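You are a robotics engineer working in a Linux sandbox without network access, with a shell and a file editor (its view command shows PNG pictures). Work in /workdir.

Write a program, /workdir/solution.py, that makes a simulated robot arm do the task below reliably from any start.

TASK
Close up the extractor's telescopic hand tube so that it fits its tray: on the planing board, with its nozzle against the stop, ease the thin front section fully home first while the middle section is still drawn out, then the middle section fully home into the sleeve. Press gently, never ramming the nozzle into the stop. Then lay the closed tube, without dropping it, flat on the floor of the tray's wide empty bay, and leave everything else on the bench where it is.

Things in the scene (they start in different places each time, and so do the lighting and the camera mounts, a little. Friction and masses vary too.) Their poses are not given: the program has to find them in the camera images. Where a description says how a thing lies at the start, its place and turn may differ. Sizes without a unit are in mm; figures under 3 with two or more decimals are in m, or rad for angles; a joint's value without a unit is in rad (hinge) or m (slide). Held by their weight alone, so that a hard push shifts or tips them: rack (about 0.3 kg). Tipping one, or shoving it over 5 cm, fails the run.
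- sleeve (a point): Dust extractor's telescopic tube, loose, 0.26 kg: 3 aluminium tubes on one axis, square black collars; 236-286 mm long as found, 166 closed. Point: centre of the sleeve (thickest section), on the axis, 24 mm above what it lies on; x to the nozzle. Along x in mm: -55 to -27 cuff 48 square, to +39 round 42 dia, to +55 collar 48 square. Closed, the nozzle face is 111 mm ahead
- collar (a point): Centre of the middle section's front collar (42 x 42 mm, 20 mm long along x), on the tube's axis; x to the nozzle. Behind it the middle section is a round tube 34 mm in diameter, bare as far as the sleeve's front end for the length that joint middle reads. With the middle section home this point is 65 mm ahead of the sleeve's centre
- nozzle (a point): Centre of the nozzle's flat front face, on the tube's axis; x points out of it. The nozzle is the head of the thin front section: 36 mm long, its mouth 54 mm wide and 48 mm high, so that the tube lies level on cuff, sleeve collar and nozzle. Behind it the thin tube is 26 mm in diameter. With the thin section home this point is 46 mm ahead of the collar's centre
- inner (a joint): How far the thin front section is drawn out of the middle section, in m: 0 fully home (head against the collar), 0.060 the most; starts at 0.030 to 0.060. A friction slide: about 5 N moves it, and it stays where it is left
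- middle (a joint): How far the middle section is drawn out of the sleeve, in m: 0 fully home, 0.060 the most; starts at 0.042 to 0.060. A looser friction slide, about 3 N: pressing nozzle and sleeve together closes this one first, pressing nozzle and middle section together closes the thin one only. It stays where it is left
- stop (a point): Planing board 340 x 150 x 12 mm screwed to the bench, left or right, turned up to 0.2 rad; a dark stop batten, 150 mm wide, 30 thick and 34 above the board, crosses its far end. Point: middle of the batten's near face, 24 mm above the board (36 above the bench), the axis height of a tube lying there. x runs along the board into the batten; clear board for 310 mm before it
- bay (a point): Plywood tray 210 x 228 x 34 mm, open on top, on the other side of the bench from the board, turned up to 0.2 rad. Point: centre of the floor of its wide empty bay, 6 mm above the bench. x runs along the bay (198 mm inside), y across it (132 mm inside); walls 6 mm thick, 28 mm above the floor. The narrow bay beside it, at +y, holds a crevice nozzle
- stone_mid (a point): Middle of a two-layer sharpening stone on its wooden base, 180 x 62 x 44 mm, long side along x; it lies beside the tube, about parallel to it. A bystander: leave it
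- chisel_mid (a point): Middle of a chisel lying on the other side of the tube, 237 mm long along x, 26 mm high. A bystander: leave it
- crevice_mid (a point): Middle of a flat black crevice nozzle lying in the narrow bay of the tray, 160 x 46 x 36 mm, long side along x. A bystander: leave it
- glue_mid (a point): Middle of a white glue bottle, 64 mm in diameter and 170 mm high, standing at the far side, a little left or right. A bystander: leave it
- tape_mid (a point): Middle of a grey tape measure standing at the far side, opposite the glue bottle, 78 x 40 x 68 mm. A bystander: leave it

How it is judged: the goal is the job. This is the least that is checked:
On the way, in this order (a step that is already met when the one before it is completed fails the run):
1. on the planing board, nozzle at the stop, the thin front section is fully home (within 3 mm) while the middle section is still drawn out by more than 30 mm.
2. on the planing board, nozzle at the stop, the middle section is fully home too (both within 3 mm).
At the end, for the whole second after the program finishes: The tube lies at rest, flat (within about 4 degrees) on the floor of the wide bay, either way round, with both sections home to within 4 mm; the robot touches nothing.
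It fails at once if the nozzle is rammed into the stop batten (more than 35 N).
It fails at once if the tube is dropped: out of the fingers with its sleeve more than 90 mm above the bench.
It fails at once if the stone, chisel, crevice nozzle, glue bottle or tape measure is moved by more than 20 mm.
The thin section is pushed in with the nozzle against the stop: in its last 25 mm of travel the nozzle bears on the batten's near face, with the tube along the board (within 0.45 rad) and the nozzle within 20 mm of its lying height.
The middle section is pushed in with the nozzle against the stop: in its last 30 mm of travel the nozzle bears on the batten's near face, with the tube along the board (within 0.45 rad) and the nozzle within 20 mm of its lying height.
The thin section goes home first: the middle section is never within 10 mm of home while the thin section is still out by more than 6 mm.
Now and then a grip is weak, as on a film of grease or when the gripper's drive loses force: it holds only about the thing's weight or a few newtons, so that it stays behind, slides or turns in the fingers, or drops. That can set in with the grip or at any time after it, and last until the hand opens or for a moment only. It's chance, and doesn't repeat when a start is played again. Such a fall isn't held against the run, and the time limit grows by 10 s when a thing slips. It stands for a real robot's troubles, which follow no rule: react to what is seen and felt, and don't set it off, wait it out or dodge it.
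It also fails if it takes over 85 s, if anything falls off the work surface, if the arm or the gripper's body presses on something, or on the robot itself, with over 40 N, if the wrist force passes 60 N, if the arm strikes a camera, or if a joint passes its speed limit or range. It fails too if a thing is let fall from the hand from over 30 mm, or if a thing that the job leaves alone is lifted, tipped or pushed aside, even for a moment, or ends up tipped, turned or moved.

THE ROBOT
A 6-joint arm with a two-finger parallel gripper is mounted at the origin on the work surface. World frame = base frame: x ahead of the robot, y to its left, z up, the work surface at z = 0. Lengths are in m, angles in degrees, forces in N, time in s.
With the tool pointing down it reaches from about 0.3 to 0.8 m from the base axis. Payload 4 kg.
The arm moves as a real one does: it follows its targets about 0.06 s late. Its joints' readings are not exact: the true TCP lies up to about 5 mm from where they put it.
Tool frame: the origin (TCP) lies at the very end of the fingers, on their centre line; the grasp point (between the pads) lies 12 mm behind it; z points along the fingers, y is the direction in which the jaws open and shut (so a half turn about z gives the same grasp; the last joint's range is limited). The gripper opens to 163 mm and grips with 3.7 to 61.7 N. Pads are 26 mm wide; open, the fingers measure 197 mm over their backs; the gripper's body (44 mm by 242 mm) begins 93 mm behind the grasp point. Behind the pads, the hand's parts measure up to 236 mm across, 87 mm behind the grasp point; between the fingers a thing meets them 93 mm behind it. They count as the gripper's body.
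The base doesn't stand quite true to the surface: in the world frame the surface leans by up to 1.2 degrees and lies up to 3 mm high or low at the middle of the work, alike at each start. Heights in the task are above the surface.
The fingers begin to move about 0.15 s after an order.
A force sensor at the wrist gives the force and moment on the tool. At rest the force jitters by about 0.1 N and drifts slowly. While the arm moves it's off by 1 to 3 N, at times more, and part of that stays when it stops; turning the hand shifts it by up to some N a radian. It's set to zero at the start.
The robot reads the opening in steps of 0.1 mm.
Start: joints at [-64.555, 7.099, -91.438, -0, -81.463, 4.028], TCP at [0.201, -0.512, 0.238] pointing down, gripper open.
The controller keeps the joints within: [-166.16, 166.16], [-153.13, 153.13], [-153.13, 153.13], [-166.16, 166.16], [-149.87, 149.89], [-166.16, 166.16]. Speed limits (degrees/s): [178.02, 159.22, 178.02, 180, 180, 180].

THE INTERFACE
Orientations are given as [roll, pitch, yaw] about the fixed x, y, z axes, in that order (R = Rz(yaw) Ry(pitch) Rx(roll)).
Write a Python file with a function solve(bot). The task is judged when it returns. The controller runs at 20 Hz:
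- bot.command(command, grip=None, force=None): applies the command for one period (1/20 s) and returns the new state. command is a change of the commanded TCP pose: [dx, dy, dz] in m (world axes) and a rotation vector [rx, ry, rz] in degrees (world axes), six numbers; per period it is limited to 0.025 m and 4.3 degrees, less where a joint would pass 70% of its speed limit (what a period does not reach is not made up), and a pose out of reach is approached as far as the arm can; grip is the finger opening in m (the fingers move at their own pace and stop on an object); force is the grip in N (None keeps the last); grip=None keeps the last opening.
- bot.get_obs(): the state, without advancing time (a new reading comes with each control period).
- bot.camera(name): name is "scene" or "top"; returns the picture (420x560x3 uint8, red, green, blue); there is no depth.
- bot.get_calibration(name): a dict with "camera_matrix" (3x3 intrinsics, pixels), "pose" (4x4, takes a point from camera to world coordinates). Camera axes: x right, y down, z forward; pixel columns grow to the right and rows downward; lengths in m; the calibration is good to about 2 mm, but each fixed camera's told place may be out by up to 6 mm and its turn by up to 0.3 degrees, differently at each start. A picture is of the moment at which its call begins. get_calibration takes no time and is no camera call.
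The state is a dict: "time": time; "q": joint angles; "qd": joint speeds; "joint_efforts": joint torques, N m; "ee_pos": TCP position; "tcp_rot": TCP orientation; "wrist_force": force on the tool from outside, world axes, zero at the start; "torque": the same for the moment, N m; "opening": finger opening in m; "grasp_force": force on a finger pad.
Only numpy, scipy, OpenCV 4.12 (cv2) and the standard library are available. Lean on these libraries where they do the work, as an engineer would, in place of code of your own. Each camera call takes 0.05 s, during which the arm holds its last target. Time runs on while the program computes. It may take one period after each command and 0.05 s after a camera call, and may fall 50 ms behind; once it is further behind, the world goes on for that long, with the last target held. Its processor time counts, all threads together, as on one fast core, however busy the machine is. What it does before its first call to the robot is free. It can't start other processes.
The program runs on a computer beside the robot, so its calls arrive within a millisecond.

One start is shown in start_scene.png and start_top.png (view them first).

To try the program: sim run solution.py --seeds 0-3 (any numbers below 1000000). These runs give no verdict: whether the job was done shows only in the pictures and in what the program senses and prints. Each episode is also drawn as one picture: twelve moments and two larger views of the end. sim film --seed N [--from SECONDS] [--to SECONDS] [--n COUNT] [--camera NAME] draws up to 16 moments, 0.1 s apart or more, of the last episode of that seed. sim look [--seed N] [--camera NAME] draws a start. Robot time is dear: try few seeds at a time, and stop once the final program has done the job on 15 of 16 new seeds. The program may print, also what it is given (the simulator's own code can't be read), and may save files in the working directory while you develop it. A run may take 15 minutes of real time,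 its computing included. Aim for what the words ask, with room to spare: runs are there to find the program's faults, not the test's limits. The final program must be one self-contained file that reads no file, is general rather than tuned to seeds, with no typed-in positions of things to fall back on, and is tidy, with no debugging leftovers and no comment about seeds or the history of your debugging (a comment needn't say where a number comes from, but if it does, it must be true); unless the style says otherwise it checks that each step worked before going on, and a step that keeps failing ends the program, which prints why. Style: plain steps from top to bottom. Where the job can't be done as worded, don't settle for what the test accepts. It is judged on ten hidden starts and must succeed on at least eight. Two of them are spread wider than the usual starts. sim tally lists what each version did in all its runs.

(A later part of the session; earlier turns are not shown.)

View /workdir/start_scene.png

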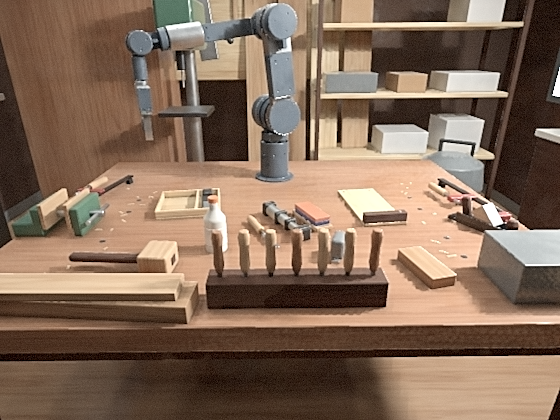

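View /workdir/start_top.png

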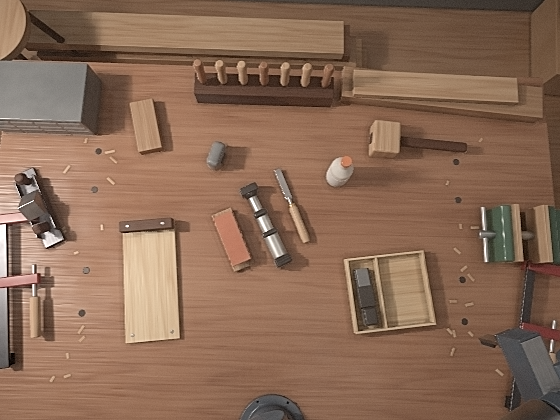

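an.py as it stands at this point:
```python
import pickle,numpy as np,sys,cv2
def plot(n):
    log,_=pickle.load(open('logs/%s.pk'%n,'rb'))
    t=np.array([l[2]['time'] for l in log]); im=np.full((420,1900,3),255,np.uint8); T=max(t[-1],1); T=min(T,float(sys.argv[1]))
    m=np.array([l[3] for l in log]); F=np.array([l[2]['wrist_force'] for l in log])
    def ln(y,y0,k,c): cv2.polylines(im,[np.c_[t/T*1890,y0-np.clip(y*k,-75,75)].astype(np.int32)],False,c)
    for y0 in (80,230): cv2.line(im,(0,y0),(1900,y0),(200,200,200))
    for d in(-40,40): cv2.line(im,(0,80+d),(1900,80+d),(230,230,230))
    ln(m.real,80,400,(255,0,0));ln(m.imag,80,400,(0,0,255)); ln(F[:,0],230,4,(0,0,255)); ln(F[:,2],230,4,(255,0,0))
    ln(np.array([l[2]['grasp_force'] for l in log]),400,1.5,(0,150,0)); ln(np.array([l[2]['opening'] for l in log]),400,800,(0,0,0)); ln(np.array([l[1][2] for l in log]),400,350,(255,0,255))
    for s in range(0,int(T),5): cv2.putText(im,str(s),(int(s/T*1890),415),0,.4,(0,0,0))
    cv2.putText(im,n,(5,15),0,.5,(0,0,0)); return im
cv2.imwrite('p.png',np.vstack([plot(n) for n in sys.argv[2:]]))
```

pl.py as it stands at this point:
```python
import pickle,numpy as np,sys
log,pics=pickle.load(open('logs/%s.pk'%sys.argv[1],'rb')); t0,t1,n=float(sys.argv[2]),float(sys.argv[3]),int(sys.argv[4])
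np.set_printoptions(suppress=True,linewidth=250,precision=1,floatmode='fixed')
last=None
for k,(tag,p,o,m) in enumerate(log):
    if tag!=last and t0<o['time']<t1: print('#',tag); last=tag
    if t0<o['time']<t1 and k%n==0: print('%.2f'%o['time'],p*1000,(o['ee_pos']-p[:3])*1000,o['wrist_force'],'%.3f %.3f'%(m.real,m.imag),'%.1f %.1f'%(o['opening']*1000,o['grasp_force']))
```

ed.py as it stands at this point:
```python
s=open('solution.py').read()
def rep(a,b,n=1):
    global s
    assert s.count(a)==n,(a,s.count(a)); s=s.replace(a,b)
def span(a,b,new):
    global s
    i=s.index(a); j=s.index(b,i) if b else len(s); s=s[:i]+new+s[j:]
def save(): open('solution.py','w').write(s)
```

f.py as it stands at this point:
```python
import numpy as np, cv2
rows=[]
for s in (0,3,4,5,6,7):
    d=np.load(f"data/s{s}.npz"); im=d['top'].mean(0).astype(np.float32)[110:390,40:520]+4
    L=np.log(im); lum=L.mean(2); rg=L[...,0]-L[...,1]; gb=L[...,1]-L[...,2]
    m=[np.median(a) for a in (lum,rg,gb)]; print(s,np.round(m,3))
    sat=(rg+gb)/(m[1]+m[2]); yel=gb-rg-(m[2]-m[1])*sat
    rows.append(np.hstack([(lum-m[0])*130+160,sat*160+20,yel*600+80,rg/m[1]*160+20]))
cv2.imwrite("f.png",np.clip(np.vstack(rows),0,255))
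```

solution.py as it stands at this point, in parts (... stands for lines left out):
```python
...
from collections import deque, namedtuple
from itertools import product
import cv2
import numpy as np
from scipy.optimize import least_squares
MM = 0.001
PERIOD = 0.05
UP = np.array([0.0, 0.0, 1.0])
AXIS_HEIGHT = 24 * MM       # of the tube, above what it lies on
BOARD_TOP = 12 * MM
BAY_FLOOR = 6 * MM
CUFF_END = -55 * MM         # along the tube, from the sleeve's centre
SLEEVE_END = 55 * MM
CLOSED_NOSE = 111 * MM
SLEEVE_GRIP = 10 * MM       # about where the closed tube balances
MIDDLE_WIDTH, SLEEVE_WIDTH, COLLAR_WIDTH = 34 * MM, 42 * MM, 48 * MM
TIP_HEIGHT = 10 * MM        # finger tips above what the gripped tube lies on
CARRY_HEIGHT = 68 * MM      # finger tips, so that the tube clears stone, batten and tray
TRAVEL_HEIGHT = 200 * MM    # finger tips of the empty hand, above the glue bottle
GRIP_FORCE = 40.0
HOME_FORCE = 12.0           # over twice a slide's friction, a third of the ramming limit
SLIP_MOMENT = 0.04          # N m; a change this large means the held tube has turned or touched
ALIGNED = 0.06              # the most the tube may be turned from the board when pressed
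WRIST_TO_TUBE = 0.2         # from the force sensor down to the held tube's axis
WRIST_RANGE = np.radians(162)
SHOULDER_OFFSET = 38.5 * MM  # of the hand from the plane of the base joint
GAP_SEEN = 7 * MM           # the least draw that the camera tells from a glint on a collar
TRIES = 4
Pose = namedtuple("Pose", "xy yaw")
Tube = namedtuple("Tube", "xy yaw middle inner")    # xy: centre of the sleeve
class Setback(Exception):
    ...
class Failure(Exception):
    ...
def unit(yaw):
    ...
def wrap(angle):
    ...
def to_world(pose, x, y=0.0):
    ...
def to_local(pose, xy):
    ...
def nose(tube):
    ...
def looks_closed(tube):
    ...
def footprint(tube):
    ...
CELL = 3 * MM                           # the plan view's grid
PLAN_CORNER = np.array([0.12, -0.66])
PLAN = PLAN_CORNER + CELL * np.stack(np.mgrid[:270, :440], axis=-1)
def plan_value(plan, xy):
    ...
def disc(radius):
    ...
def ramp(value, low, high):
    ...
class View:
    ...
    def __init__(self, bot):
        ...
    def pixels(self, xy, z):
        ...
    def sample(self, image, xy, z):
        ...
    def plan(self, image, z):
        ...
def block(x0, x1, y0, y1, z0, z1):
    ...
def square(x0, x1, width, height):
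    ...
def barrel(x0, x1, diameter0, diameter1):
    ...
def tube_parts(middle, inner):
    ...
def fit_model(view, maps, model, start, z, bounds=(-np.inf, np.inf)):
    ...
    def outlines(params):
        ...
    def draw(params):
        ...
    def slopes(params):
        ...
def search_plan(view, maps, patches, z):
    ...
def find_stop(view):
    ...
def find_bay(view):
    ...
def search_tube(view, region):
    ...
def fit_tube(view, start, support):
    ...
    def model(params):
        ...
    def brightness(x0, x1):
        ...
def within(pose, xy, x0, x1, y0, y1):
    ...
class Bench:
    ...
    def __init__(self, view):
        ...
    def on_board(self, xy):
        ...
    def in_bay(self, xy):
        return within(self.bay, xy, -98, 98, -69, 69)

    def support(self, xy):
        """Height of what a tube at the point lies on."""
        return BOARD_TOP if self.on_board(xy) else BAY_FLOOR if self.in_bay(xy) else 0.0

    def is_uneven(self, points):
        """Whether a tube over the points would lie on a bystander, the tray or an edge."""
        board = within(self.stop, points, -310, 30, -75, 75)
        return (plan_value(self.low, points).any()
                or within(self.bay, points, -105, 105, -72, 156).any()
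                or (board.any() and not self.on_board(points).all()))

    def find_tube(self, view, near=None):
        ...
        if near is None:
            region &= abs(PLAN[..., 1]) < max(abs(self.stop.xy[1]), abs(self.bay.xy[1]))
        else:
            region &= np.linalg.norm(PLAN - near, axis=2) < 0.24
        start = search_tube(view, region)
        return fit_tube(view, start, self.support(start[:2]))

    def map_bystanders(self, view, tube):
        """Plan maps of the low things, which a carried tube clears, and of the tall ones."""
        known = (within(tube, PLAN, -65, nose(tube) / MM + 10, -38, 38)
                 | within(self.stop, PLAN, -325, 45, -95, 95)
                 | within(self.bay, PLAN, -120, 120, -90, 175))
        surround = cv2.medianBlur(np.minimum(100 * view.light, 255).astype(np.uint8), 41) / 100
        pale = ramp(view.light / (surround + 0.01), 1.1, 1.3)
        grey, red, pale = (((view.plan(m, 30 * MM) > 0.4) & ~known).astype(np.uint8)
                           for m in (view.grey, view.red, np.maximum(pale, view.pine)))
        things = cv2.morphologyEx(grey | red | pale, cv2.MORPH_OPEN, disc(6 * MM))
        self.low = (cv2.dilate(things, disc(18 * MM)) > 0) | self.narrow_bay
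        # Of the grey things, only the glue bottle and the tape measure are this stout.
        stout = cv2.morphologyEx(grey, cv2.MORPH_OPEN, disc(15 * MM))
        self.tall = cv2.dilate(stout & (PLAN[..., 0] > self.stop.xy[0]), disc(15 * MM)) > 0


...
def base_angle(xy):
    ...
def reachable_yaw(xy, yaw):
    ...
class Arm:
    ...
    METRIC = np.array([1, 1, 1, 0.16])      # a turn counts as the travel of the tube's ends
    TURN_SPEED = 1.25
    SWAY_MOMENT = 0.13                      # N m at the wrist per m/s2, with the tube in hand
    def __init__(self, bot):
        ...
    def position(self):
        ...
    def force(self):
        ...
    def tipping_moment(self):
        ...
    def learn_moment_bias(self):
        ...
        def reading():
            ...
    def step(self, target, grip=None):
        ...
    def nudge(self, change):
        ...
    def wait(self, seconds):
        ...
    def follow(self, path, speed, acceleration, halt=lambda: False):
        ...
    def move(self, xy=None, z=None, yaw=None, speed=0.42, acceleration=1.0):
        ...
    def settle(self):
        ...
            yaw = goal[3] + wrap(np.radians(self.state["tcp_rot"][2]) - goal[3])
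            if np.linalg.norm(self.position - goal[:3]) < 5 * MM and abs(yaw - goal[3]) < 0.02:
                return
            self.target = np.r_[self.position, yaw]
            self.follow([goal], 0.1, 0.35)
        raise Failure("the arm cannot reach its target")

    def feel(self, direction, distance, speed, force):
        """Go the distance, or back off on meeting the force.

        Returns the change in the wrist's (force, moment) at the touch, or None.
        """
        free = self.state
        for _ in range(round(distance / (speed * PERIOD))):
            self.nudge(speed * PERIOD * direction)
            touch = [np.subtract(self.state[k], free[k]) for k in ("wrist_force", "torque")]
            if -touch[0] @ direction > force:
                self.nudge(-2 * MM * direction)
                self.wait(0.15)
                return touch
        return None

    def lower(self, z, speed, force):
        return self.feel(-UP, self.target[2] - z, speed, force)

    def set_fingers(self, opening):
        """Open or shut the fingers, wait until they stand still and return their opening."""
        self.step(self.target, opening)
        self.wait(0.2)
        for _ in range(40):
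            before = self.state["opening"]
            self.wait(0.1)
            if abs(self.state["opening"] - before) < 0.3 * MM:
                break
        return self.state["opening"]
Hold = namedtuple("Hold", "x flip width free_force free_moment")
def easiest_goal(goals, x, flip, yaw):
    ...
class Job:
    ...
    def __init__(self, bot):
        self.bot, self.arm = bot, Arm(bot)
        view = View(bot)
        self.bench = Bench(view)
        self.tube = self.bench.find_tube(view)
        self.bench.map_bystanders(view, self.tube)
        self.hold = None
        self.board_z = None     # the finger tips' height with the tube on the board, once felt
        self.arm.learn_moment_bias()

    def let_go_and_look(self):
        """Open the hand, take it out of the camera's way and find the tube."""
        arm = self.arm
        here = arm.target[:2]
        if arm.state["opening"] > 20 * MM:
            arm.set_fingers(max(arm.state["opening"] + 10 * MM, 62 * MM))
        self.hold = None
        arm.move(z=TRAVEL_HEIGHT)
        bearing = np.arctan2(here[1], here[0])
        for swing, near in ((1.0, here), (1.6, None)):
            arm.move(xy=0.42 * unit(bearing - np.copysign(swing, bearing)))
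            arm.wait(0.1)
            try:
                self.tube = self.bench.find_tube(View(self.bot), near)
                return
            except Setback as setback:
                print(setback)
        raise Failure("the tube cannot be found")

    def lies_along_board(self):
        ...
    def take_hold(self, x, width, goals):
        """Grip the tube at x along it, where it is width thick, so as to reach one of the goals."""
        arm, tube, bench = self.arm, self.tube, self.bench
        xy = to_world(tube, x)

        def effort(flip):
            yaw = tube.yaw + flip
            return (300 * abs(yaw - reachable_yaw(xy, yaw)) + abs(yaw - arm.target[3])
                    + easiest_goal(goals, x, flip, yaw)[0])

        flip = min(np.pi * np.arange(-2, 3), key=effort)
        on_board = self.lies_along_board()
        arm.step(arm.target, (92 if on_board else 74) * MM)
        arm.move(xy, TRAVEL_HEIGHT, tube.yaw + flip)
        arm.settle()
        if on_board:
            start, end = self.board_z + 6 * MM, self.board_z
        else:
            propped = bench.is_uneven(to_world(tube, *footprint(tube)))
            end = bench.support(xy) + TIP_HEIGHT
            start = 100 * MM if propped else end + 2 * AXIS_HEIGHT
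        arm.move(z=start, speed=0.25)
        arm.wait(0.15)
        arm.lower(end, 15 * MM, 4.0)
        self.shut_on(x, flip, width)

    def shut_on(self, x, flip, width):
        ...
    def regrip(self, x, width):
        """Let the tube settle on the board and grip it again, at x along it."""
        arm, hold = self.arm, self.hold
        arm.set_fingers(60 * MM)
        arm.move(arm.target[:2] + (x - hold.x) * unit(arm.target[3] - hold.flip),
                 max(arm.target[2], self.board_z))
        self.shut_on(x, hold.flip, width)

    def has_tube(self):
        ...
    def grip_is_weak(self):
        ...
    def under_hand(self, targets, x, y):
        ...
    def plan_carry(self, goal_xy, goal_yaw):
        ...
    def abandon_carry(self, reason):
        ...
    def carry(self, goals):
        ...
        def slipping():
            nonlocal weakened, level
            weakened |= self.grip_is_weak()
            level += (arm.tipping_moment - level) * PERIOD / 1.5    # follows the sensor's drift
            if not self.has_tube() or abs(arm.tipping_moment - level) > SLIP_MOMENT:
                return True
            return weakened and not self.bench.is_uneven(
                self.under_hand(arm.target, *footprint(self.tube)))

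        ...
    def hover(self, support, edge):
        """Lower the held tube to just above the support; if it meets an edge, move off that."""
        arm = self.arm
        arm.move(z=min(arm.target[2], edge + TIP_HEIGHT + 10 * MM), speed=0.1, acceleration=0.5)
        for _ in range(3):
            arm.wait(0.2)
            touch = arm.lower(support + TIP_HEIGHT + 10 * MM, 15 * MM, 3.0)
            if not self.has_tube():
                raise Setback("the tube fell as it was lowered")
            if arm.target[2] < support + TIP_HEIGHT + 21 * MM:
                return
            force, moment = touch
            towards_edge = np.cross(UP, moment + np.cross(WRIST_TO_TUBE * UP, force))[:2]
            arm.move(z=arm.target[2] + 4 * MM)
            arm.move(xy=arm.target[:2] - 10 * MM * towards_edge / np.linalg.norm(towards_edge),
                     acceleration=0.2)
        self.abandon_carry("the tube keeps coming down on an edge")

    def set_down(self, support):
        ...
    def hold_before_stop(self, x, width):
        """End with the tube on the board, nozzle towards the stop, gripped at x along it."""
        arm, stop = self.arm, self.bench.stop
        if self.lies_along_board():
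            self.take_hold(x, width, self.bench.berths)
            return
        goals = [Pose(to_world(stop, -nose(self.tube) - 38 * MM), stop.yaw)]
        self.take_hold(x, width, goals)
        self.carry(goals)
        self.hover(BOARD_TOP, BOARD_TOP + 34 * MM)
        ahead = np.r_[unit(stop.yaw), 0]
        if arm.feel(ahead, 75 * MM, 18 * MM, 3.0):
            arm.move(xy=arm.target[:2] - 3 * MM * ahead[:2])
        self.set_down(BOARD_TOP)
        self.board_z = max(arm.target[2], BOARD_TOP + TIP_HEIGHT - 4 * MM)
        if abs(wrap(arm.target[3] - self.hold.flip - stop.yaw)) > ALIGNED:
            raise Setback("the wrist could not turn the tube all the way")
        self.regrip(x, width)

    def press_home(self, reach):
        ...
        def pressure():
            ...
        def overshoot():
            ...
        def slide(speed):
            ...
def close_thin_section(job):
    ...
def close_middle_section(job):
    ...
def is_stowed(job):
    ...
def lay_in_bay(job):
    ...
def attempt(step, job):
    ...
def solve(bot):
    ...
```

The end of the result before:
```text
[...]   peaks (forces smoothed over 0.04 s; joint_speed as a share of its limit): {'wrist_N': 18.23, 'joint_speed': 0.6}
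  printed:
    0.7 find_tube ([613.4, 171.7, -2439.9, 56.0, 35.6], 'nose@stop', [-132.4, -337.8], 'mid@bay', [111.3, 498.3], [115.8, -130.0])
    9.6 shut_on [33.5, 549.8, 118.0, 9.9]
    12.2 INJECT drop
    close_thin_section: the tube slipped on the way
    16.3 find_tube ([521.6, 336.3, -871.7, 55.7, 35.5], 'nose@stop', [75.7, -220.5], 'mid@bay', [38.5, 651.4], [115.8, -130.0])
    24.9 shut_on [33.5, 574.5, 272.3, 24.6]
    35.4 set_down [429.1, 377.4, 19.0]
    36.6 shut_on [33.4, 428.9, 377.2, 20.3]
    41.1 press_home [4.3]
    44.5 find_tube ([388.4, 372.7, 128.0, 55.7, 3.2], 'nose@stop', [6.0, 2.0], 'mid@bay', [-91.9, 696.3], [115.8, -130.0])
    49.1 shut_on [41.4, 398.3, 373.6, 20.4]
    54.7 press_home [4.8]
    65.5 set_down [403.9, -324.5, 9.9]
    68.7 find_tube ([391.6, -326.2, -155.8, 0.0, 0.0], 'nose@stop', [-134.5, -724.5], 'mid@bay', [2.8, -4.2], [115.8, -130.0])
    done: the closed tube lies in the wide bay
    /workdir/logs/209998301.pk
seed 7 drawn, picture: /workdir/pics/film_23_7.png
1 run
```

```bash
cd /workdir; python3 an.py 75 858159313 38224068 209998301; python3 pl.py 858159313 11.8 13.2 1;  sim film --seed 4 --from 11.5 --to 17 --n 8 ; sim film --seed 7 --from 11.5 --to 28 --n 12 --camera top; python3 tv2.py 858159313 38224068 209998301
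```

View /workdir/p.png

View /workdir/p2.png

```text
# >/main/solve/solve/close_thin_section/carry/follow
11.84 [443.2 -79.4  68.0 744.4] [-0.5  1.1  0.9] [ 1.7 -0.9 -2.9] -0.039 -0.098 33.4 40.0
11.89 [438.6 -87.8  68.0 726.1] [-0.5  1.2  0.9] [-0.0 -0.4 -1.2] -0.040 -0.095 33.4 40.0
11.94 [434.3 -96.3  68.0 706.7] [-0.6  1.2  0.9] [ 2.1 -0.8 -0.7] -0.039 -0.096 33.4 40.0
11.99 [ 430.3 -104.8   68.0  686.2] [-0.6  1.2  0.9] [ 3.5 -0.6 -1.7] -0.039 -0.096 33.4 40.0
12.04 [ 426.5 -113.4   68.0  664.8] [-0.6  1.2  0.9] [ 2.2 -1.4 -2.7] -0.037 -0.096 33.9 3.7
12.09 [ 422.9 -122.1   68.0  642.5] [-0.6  1.2  1.0] [ 2.8 -0.3 -1.4] -0.036 -0.097 33.9 3.7
12.14 [ 419.6 -130.8   68.0  619.3] [-0.6  1.3  1.0] [ 2.4 -1.0 -2.6] -0.034 -0.087 33.9 3.7
12.19 [ 416.5 -139.5   68.0  595.3] [-0.6  1.3  1.0] [ 2.3  1.0 -1.6] -0.037 -0.071 33.9 3.7
# /solve/close_thin_section/carry/abandon_carry/wait
12.24 [ 413.7 -148.2   68.0  570.5] [-0.4  2.1  1.0] [ 2.2 -0.9 -2.8] -0.035 -0.053 33.9 3.7
12.29 [ 413.7 -148.2   68.0  570.5] [-1.7 -1.5  1.0] [ 1.5 -1.5 -2.7] -0.027 -0.047 33.9 3.7
12.34 [ 413.7 -148.2   68.0  570.5] [-1.8 -1.9  1.0] [ 2.3 -0.1 -1.7] -0.022 -0.026 33.9 3.7
12.39 [ 413.7 -148.2   68.0  570.5] [-1.6 -1.7  1.0] [ 2.3 -0.4 -1.6] -0.025 -0.021 33.9 3.7
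12.44 [ 413.7 -148.2   68.0  570.5] [-1.5 -1.3  0.8] [ 2.1 -0.3 -2.0] -0.020 -0.009 33.9 3.7
# /close_thin_section/carry/abandon_carry/lower/feel
12.49 [ 413.7 -148.2   68.0  570.5] [-1.3 -0.9  0.5] [ 2.1 -0.7 -2.0] -0.022 0.001 33.9 3.7
12.54 [ 413.7 -148.2   67.2  570.5] [-1.1 -0.6  0.7] [ 2.4 -0.6 -1.9] -0.037 0.028 33.9 3.7
12.59 [ 413.7 -148.2   66.5  570.5] [-0.7 -0.4  0.6] [ 2.7  0.8 -1.5] -0.052 0.040 33.9 3.7
12.64 [ 413.7 -148.2   65.8  570.5] [-0.5 -0.2  0.5] [ 2.5  0.4 -1.3] -0.049 0.059 33.9 3.7
12.69 [ 413.7 -148.2   65.0  570.5] [-0.3 -0.1  0.4] [ 3.0  0.5 -1.4] -0.045 0.043 33.9 3.7
12.74 [ 413.7 -148.2   64.2  570.5] [-0.1 -0.1  0.4] [ 2.2  0.3 -1.7] -0.042 0.026 33.9 3.7
12.79 [ 413.7 -148.2   63.5  570.5] [ 0.1 -0.1  0.5] [ 2.8  0.2 -1.4] -0.032 0.009 33.9 3.7
12.84 [ 413.7 -148.2   62.8  570.5] [ 0.4 -0.2  0.7] [ 2.5  0.2 -1.6] -0.016 -0.011 33.9 3.7
12.89 [ 413.7 -148.2   62.0  570.5] [ 0.7 -0.2  0.9] [ 2.4  0.5 -1.8] -0.006 -0.031 33.9 3.7
12.94 [ 413.7 -148.2   61.2  570.5] [ 1.0 -0.3  1.1] [ 1.9 -0.1 -1.9] 0.001 -0.024 33.9 3.7
12.99 [ 413.7 -148.2   60.5  570.5] [ 1.3 -0.4  1.4] [ 2.8  0.3 -1.3] 0.018 -0.016 33.9 3.7
13.04 [ 413.7 -148.2   59.8  570.5] [ 1.4 -0.4  1.4] [ 2.9  0.1 -1.4] 0.034 -0.008 33.9 3.7
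13.09 [ 413.7 -148.2   59.0  570.5] [ 1.2 -0.4  1.2] [ 2.7  0.3 -1.5] 0.042 -0.005 33.9 3.7
13.14 [ 413.7 -148.2   58.2  570.5] [ 0.9 -0.3  1.0] [ 2.8  0.3 -1.7] 0.039 -0.008 33.9 3.7
13.19 [ 413.7 -148.2   57.5  570.5] [ 0.6 -0.2  0.8] [ 2.4  0.3 -1.8] 0.023 -0.013 33.9 3.7
picture: /workdir/pics/part_1_4.png
picture: /workdir/pics/part_2_7.png
858159313 0 [487.5 -28.8 877.2  45.   47.3] 0.83 [ 121.7  354.2  -26.6 -376.2]
858159313 1 [ 348.3 -189.9  561.8   46.9   45.3] 0.86 [  -8.7  163.8 -186.5 -518.9]
858159313 2 [ 400.5 -266.9  147.3   45.6    2.2] 0.84 [   1.5   -2.1 -146.  -615. ]
858159313 3 [448.8 368.1 181.8   0.    0. ] 0.76 [105.8 621.    9.1   3.7]
38224068 0 [ 482.8  -78.  1843.4   46.1   57.6] 0.85 [-206.3  422.5   22.7 -396.1]
38224068 1 [ 486.7 -298.2   27.8   47.6    0. ] 0.84 [   0.8   -6.7   98.5 -633.8]
38224068 2 [ 434.8   82.9 -177.6    0.     0. ] 0.85 [ -89.3  353.4   -9.3 -270.5]
38224068 3 [ 484.6  350.5 -152.8    0.     0. ] 0.77 [-3.07e+01  6.22e+02 -1.00e-01  2.30e+00]
209998301 0 [  613.4   171.7 -2439.9    56.     35.6] 0.89 [-132.4 -337.8  111.3  498.3]
209998301 1 [ 521.6  336.3 -871.7   55.7   35.5] 0.79 [  75.7 -220.5   38.5  651.4]
209998301 2 [388.4 372.7 128.   55.7   3.2] 0.8 [  6.    2.  -91.9 696.3]
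209998301 3 [ 391.6 -326.2 -155.8    0.     0. ] 0.81 [-134.5 -724.5    2.8   -4.2]
```

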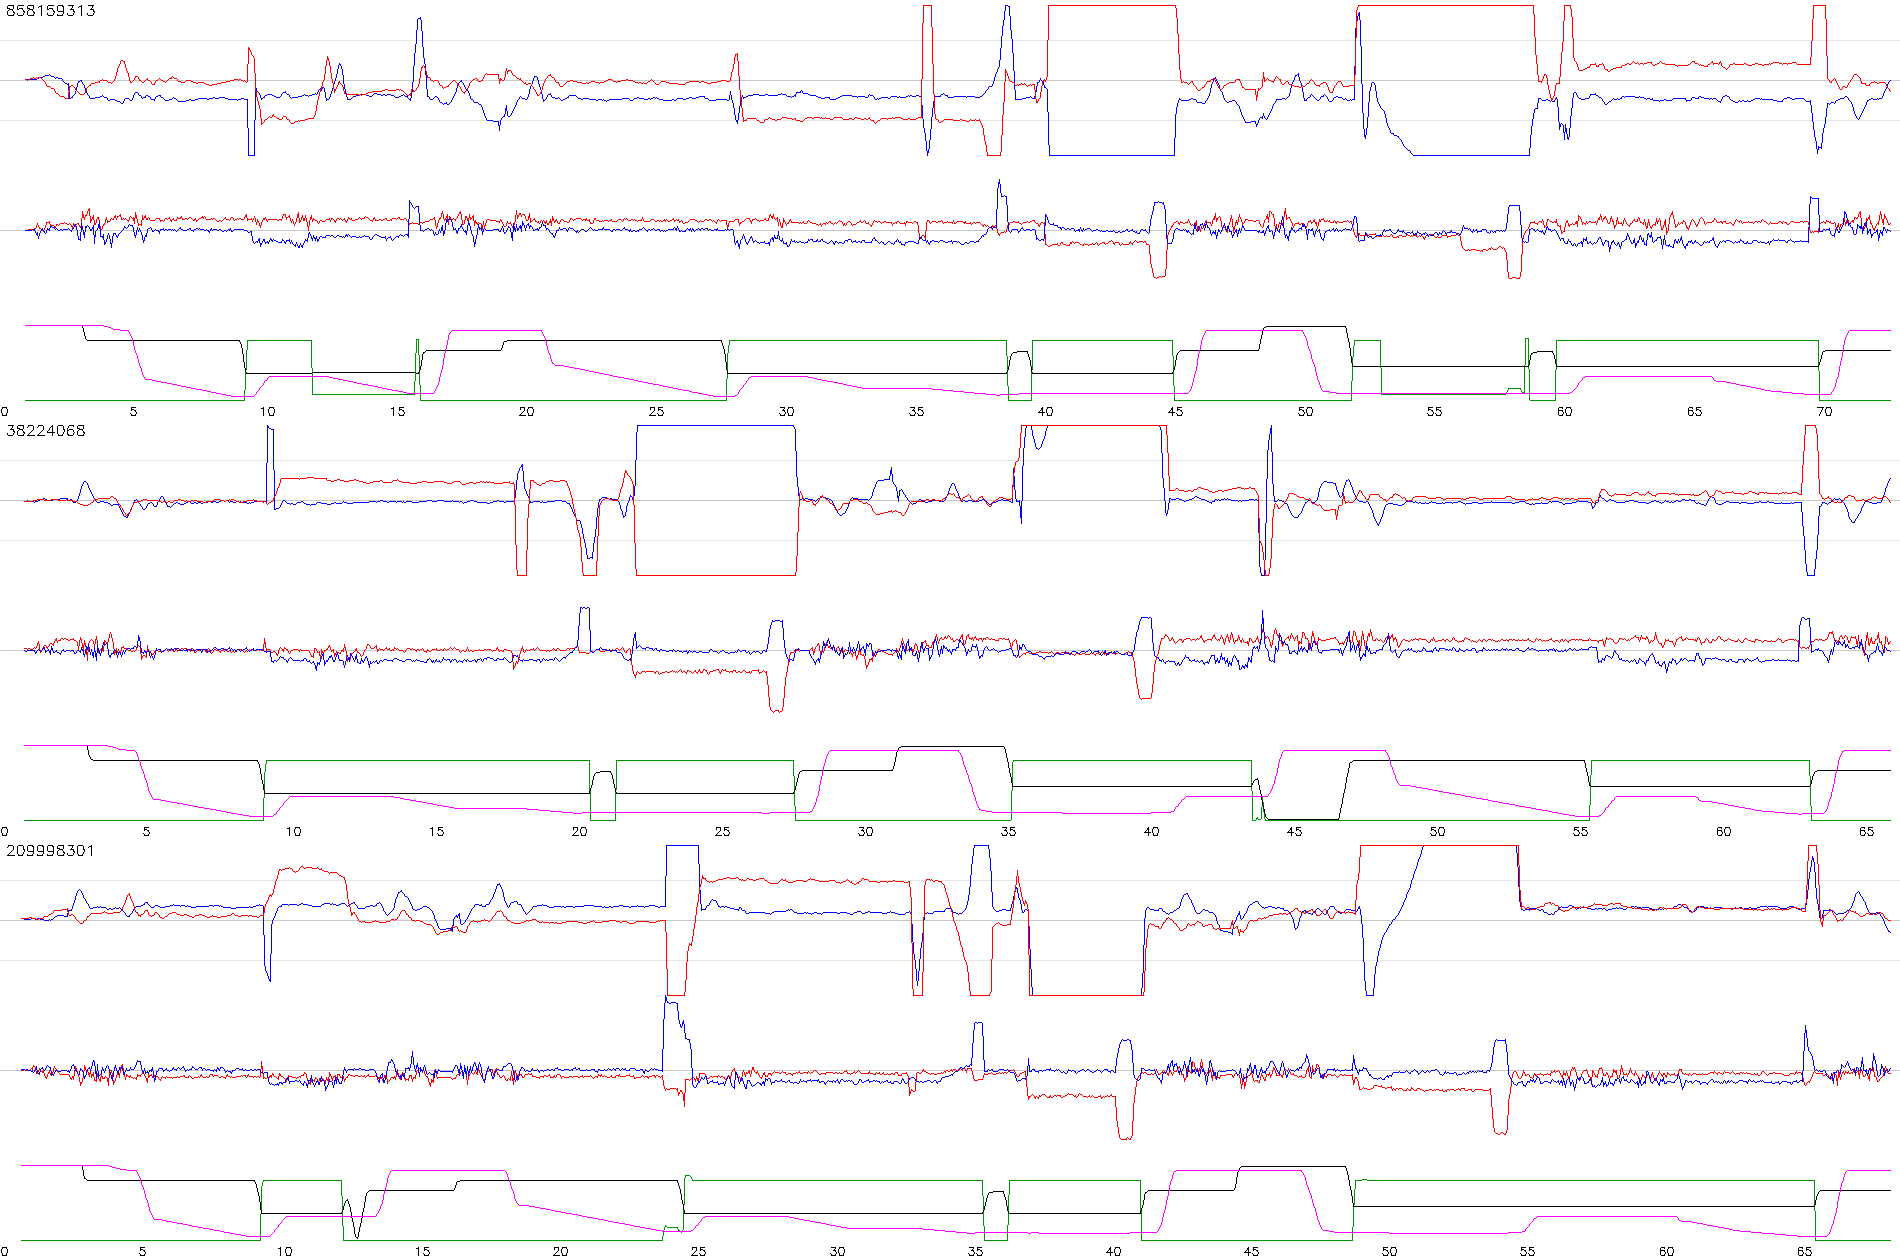

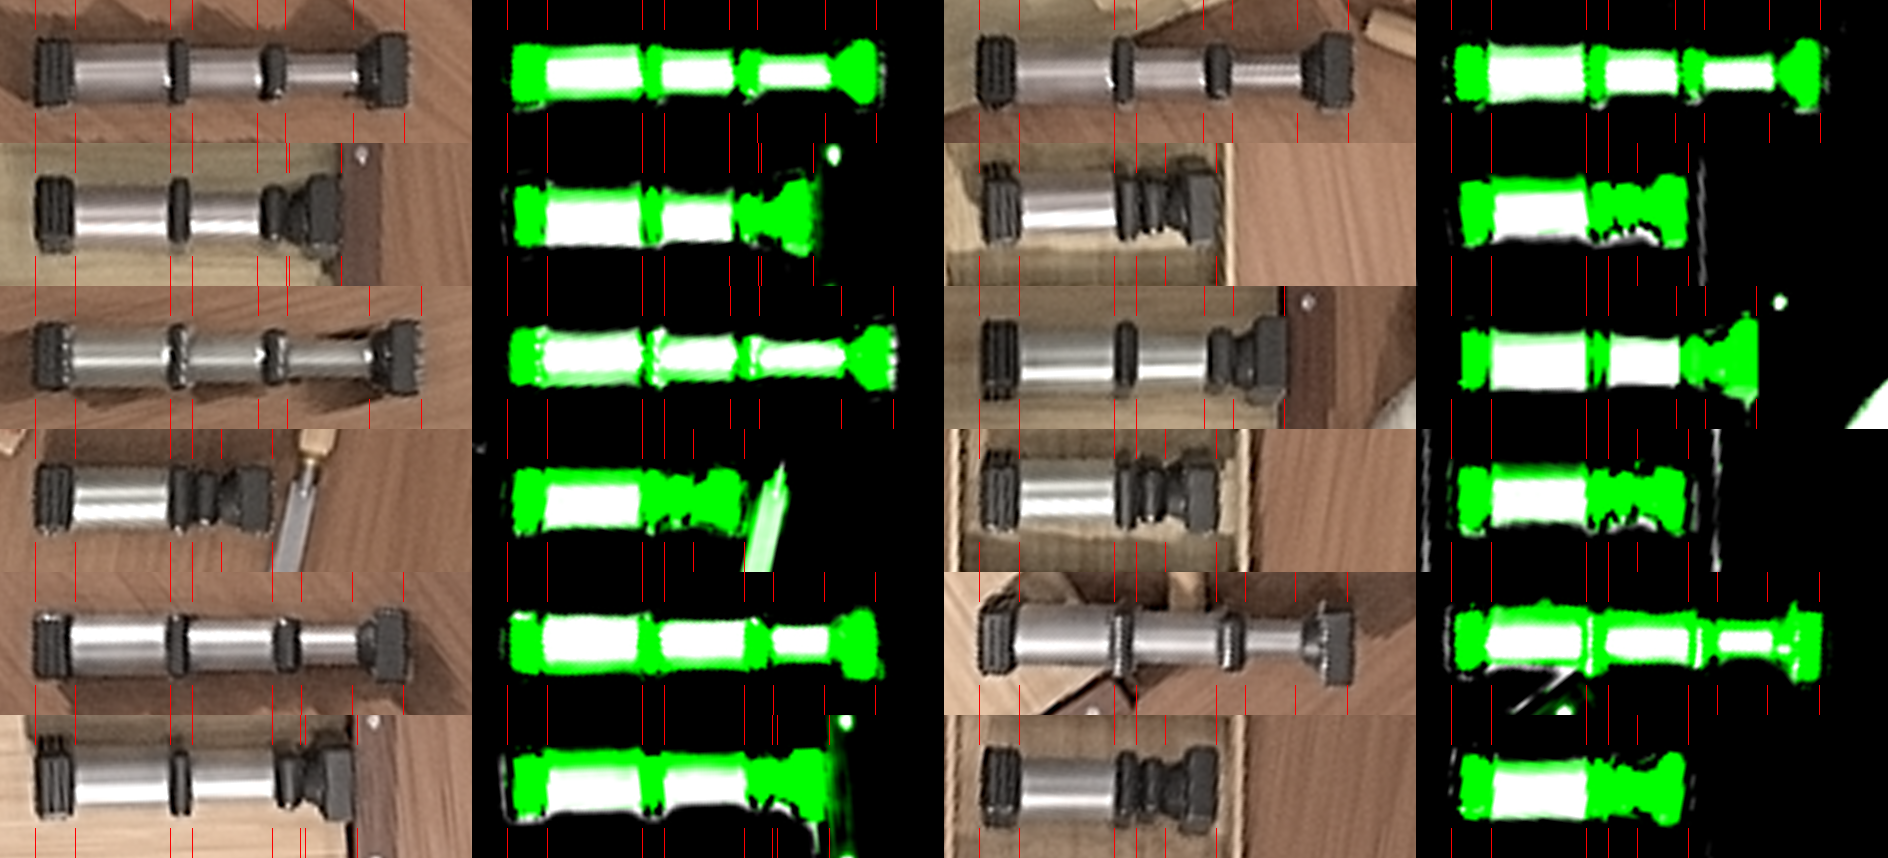

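View /workdir/pics/part_2_7.png

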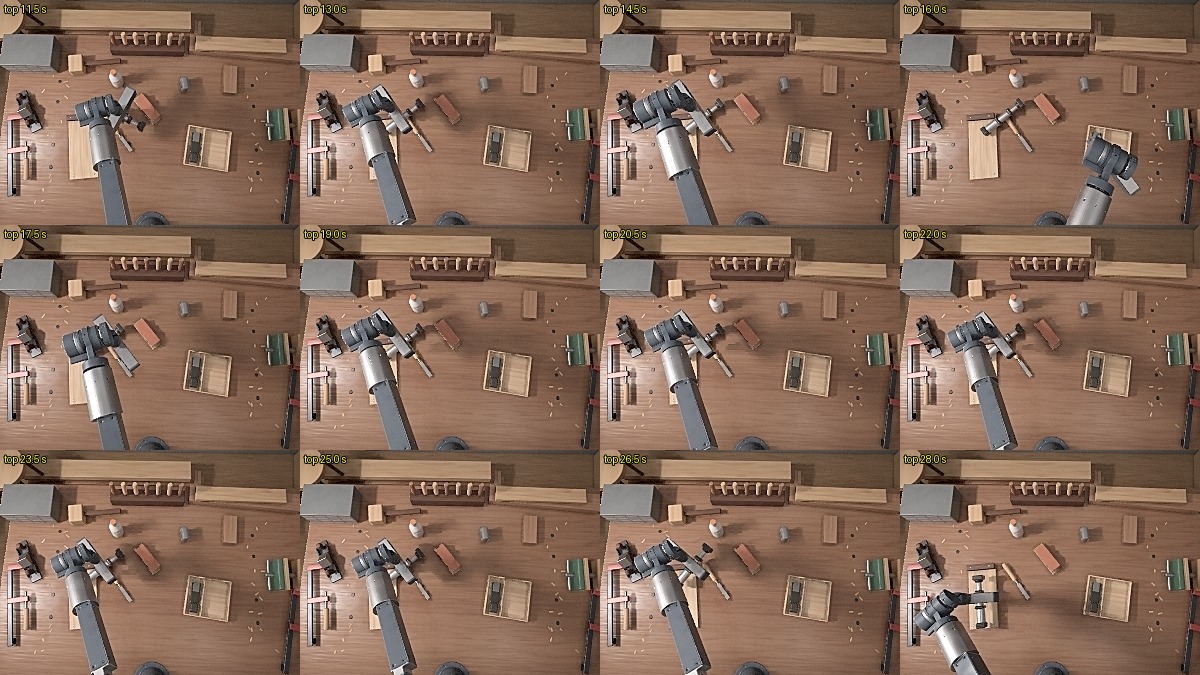

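```bash
cd /workdir; python3 - <<'E'
from ed import *
span("    def feel(","    def lower(",'''    def feel(self, direction, distance, speed, force):
        """Go the distance; on meeting the force, back off until it is gone.

        Returns the change in the wrist's (force, moment) at the touch, or None.
        """
        free = self.state

        def change(key):
            return np.subtract(self.state[key], free[key])

        for _ in range(round(distance / (speed * PERIOD))):
            self.nudge(speed * PERIOD * direction)
            if -change("wrist_force") @ direction > force:
                touch = change("wrist_force"), change("torque")
                for back in (2, 1, 1, 1, 1):
                    self.nudge(-back * MM * direction)
                    self.wait(0.1)
                    if -change("wrist_force") @ direction < force:
                        break
                return touch
        return None

''')
span("    def is_uneven(","    def map_bystanders(",'''    def height_under(self, points):
        """The most that a tube over the points could be propped up by."""
        if plan_value(self.low, points).any() or within(self.stop, points, -10, 40, -85, 85).any():
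            return 46 * MM
        if within(self.bay, points, -115, 115, -82, 166).any():
            return 34 * MM
        return BOARD_TOP if within(self.stop, points, -330, 0, -99, 99).any() else 0.0

    def find_tube(self, view, region):
        """The tube, whose cuff is sought in a region of the plan."""
        start = search_tube(view, region)
        return fit_tube(view, start, self.support(start[:2]))

''')
rep('''        self.bench = Bench(view)
        self.tube = self.bench.find_tube(view)
        self.bench.map_bystanders(view, self.tube)
''','''        self.bench = bench = Bench(view)
        between = abs(PLAN[..., 1]) < max(abs(bench.stop.xy[1]), abs(bench.bay.xy[1]))
        self.tube = bench.find_tube(view, between & ~bench.narrow_bay)
        bench.map_bystanders(view, self.tube)
''')
rep('''        for swing, near in ((1.0, here), (1.6, None)):
''','''        distance = np.linalg.norm(PLAN - here, axis=2)
        for swing, region in ((1.0, (distance < 0.22) & ~self.bench.narrow_bay),
                              (1.5, distance < 0.35)):
''')
rep("View(self.bot), near)","View(self.bot), region)")
rep('''            propped = bench.is_uneven(to_world(tube, *footprint(tube)))
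            end = bench.support(xy) + TIP_HEIGHT
            start = 100 * MM if propped else end + 2 * AXIS_HEIGHT
''','''            prop = bench.height_under(to_world(tube, footprint(tube)[0]))
            start, end = prop + 2 * AXIS_HEIGHT + 10 * MM, bench.support(xy) + TIP_HEIGHT
''')
rep('''            return weakened and not self.bench.is_uneven(
                self.under_hand(arm.target, *footprint(self.tube)))
''','''            below = self.under_hand(arm.target, *footprint(self.tube))
            return weakened and self.bench.height_under(below) == 0
''')
rep('''        arm.set_fingers(60 * MM)
        arm.move(arm.target[:2] + (x - hold.x) * unit(arm.target[3] - hold.flip),
                 max(arm.target[2], self.board_z))
''','''        arm.set_fingers(60 * MM)
        arm.move(arm.target[:2] + (x - hold.x) * unit(arm.target[3] - hold.flip),
                 max(arm.target[2], BOARD_TOP + TIP_HEIGHT - 2 * MM))
        arm.lower(BOARD_TOP + TIP_HEIGHT + 5 * MM, 15 * MM, 4.0)
        self.board_z = arm.target[2]
''')
rep('''        self.board_z = max(arm.target[2], BOARD_TOP + TIP_HEIGHT - 4 * MM)
''','')
rep("support + TIP_HEIGHT + 21 * MM","support + TIP_HEIGHT + 17 * MM")
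rep("        if arm.feel(ahead, 75 * MM, 18 * MM, 3.0):\n            arm.move(xy=arm.target[:2] - 3 * MM * ahead[:2])\n","        arm.feel(ahead, 75 * MM, 18 * MM, 3.0)\n        arm.move(xy=arm.target[:2] - 3 * MM * ahead[:2])\n")
save()
E
cat > aug.py <<'E'
import numpy as np, cv2, glob, pickle, solution as V
from multiprocessing import Pool
cv2.setNumThreads(1)
class B:
    def __init__(s,im,c): s.im,s.c=im,c; s.k=0
    def get_calibration(s,n): return s.c
    def camera(s,n): s.k+=1; return s.im[s.k%len(s.im)]
def run(im,c):
    v=V.View(B(im,c)); be=V.Bench(v)
    t=be.find_tube(v,(abs(V.PLAN[...,1])<max(abs(be.stop.xy[1]),abs(be.bay.xy[1])))&~be.narrow_bay)
    return np.hstack([*be.stop,*be.bay,*t])
def one(s):
    d=np.load(f"data/s{s}.npz"); c=dict(camera_matrix=d['top_K'],pose=d['top_T']); r0=run(d['top'],c); rng=np.random.default_rng(s); out=[]
    for k in range(5):
        g=rng.uniform(.6,1.35); wb=rng.uniform(.92,1.08,3); ga=rng.uniform(.8,1.25); sl=1+rng.uniform(-.3,.3)*np.linspace(-1,1,560)[None,:,None]
        im=np.clip(255*(d['top']/255.)**ga*g*wb*sl,0,255).astype(np.uint8)
        try: e=run(im,c)-r0; e[8]=V.wrap(e[8]); e[[2,5,8]]*=.15; out.append('%.1f@%d'%(abs(e).max()*1000,abs(e).argmax()))
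        except Exception as x: out.append(f'{x} g{g:.2f} wb{wb.round(2)} ga{ga:.2f}')
    return s,out
for r in Pool(4).map(one,range(12)): print(r)
E
OMP_NUM_THREADS=1 OPENBLAS_NUM_THREADS=1 python3 aug.py
```

```text
(0, ['1.4@1', '4.1@1', '4.7@1', '2.9@1', '3.5@1'])
(1, ['9.9@1', '0.8@9', '3.4@2', '0.8@0', '0.9@0'])
(2, ['7.0@1', '2.4@2', '3.1@0', '0.8@10', '9.2@1'])
(3, ['4.5@1', '5.2@1', '2.1@10', 'the planing board was not found g1.12 wb[0.97 0.92 1.08] ga0.93', '7.1@0'])
(4, ['3.7@1', '3.1@1', '3.1@1', '0.9@8', '5.4@2'])
(5, ['2.4@1', '1073.3@1', '0.5@10', '3.5@1', '1073.8@1'])
(6, ['2.8@9', 'the tube was not recognised g1.11 wb[0.97 1.03 0.94] ga0.82', '1.0@1', '3.5@1', 'the tray was not found g1.17 wb[1.01 0.94 1.06] ga0.86'])
(7, ['3.8@1', '3.0@1', '0.4@1', '0.9@2', '736.3@1'])
(8, ['5.1@1', '4.8@1', '3.2@1', '469.8@8', '1.3@1'])
(9, ['1.0@4', '591.7@1', '1.2@1', '3.8@1', '1.1@1'])
(10, ['4.9@1', '3.2@0', '0.7@1', 'the tray was not found g0.70 wb[1.07 0.96 1.06] ga0.94', '2.2@0'])
(11, ['3.8@1', '5.1@1', '11.2@2', '5.0@1', '10.9@2'])
```

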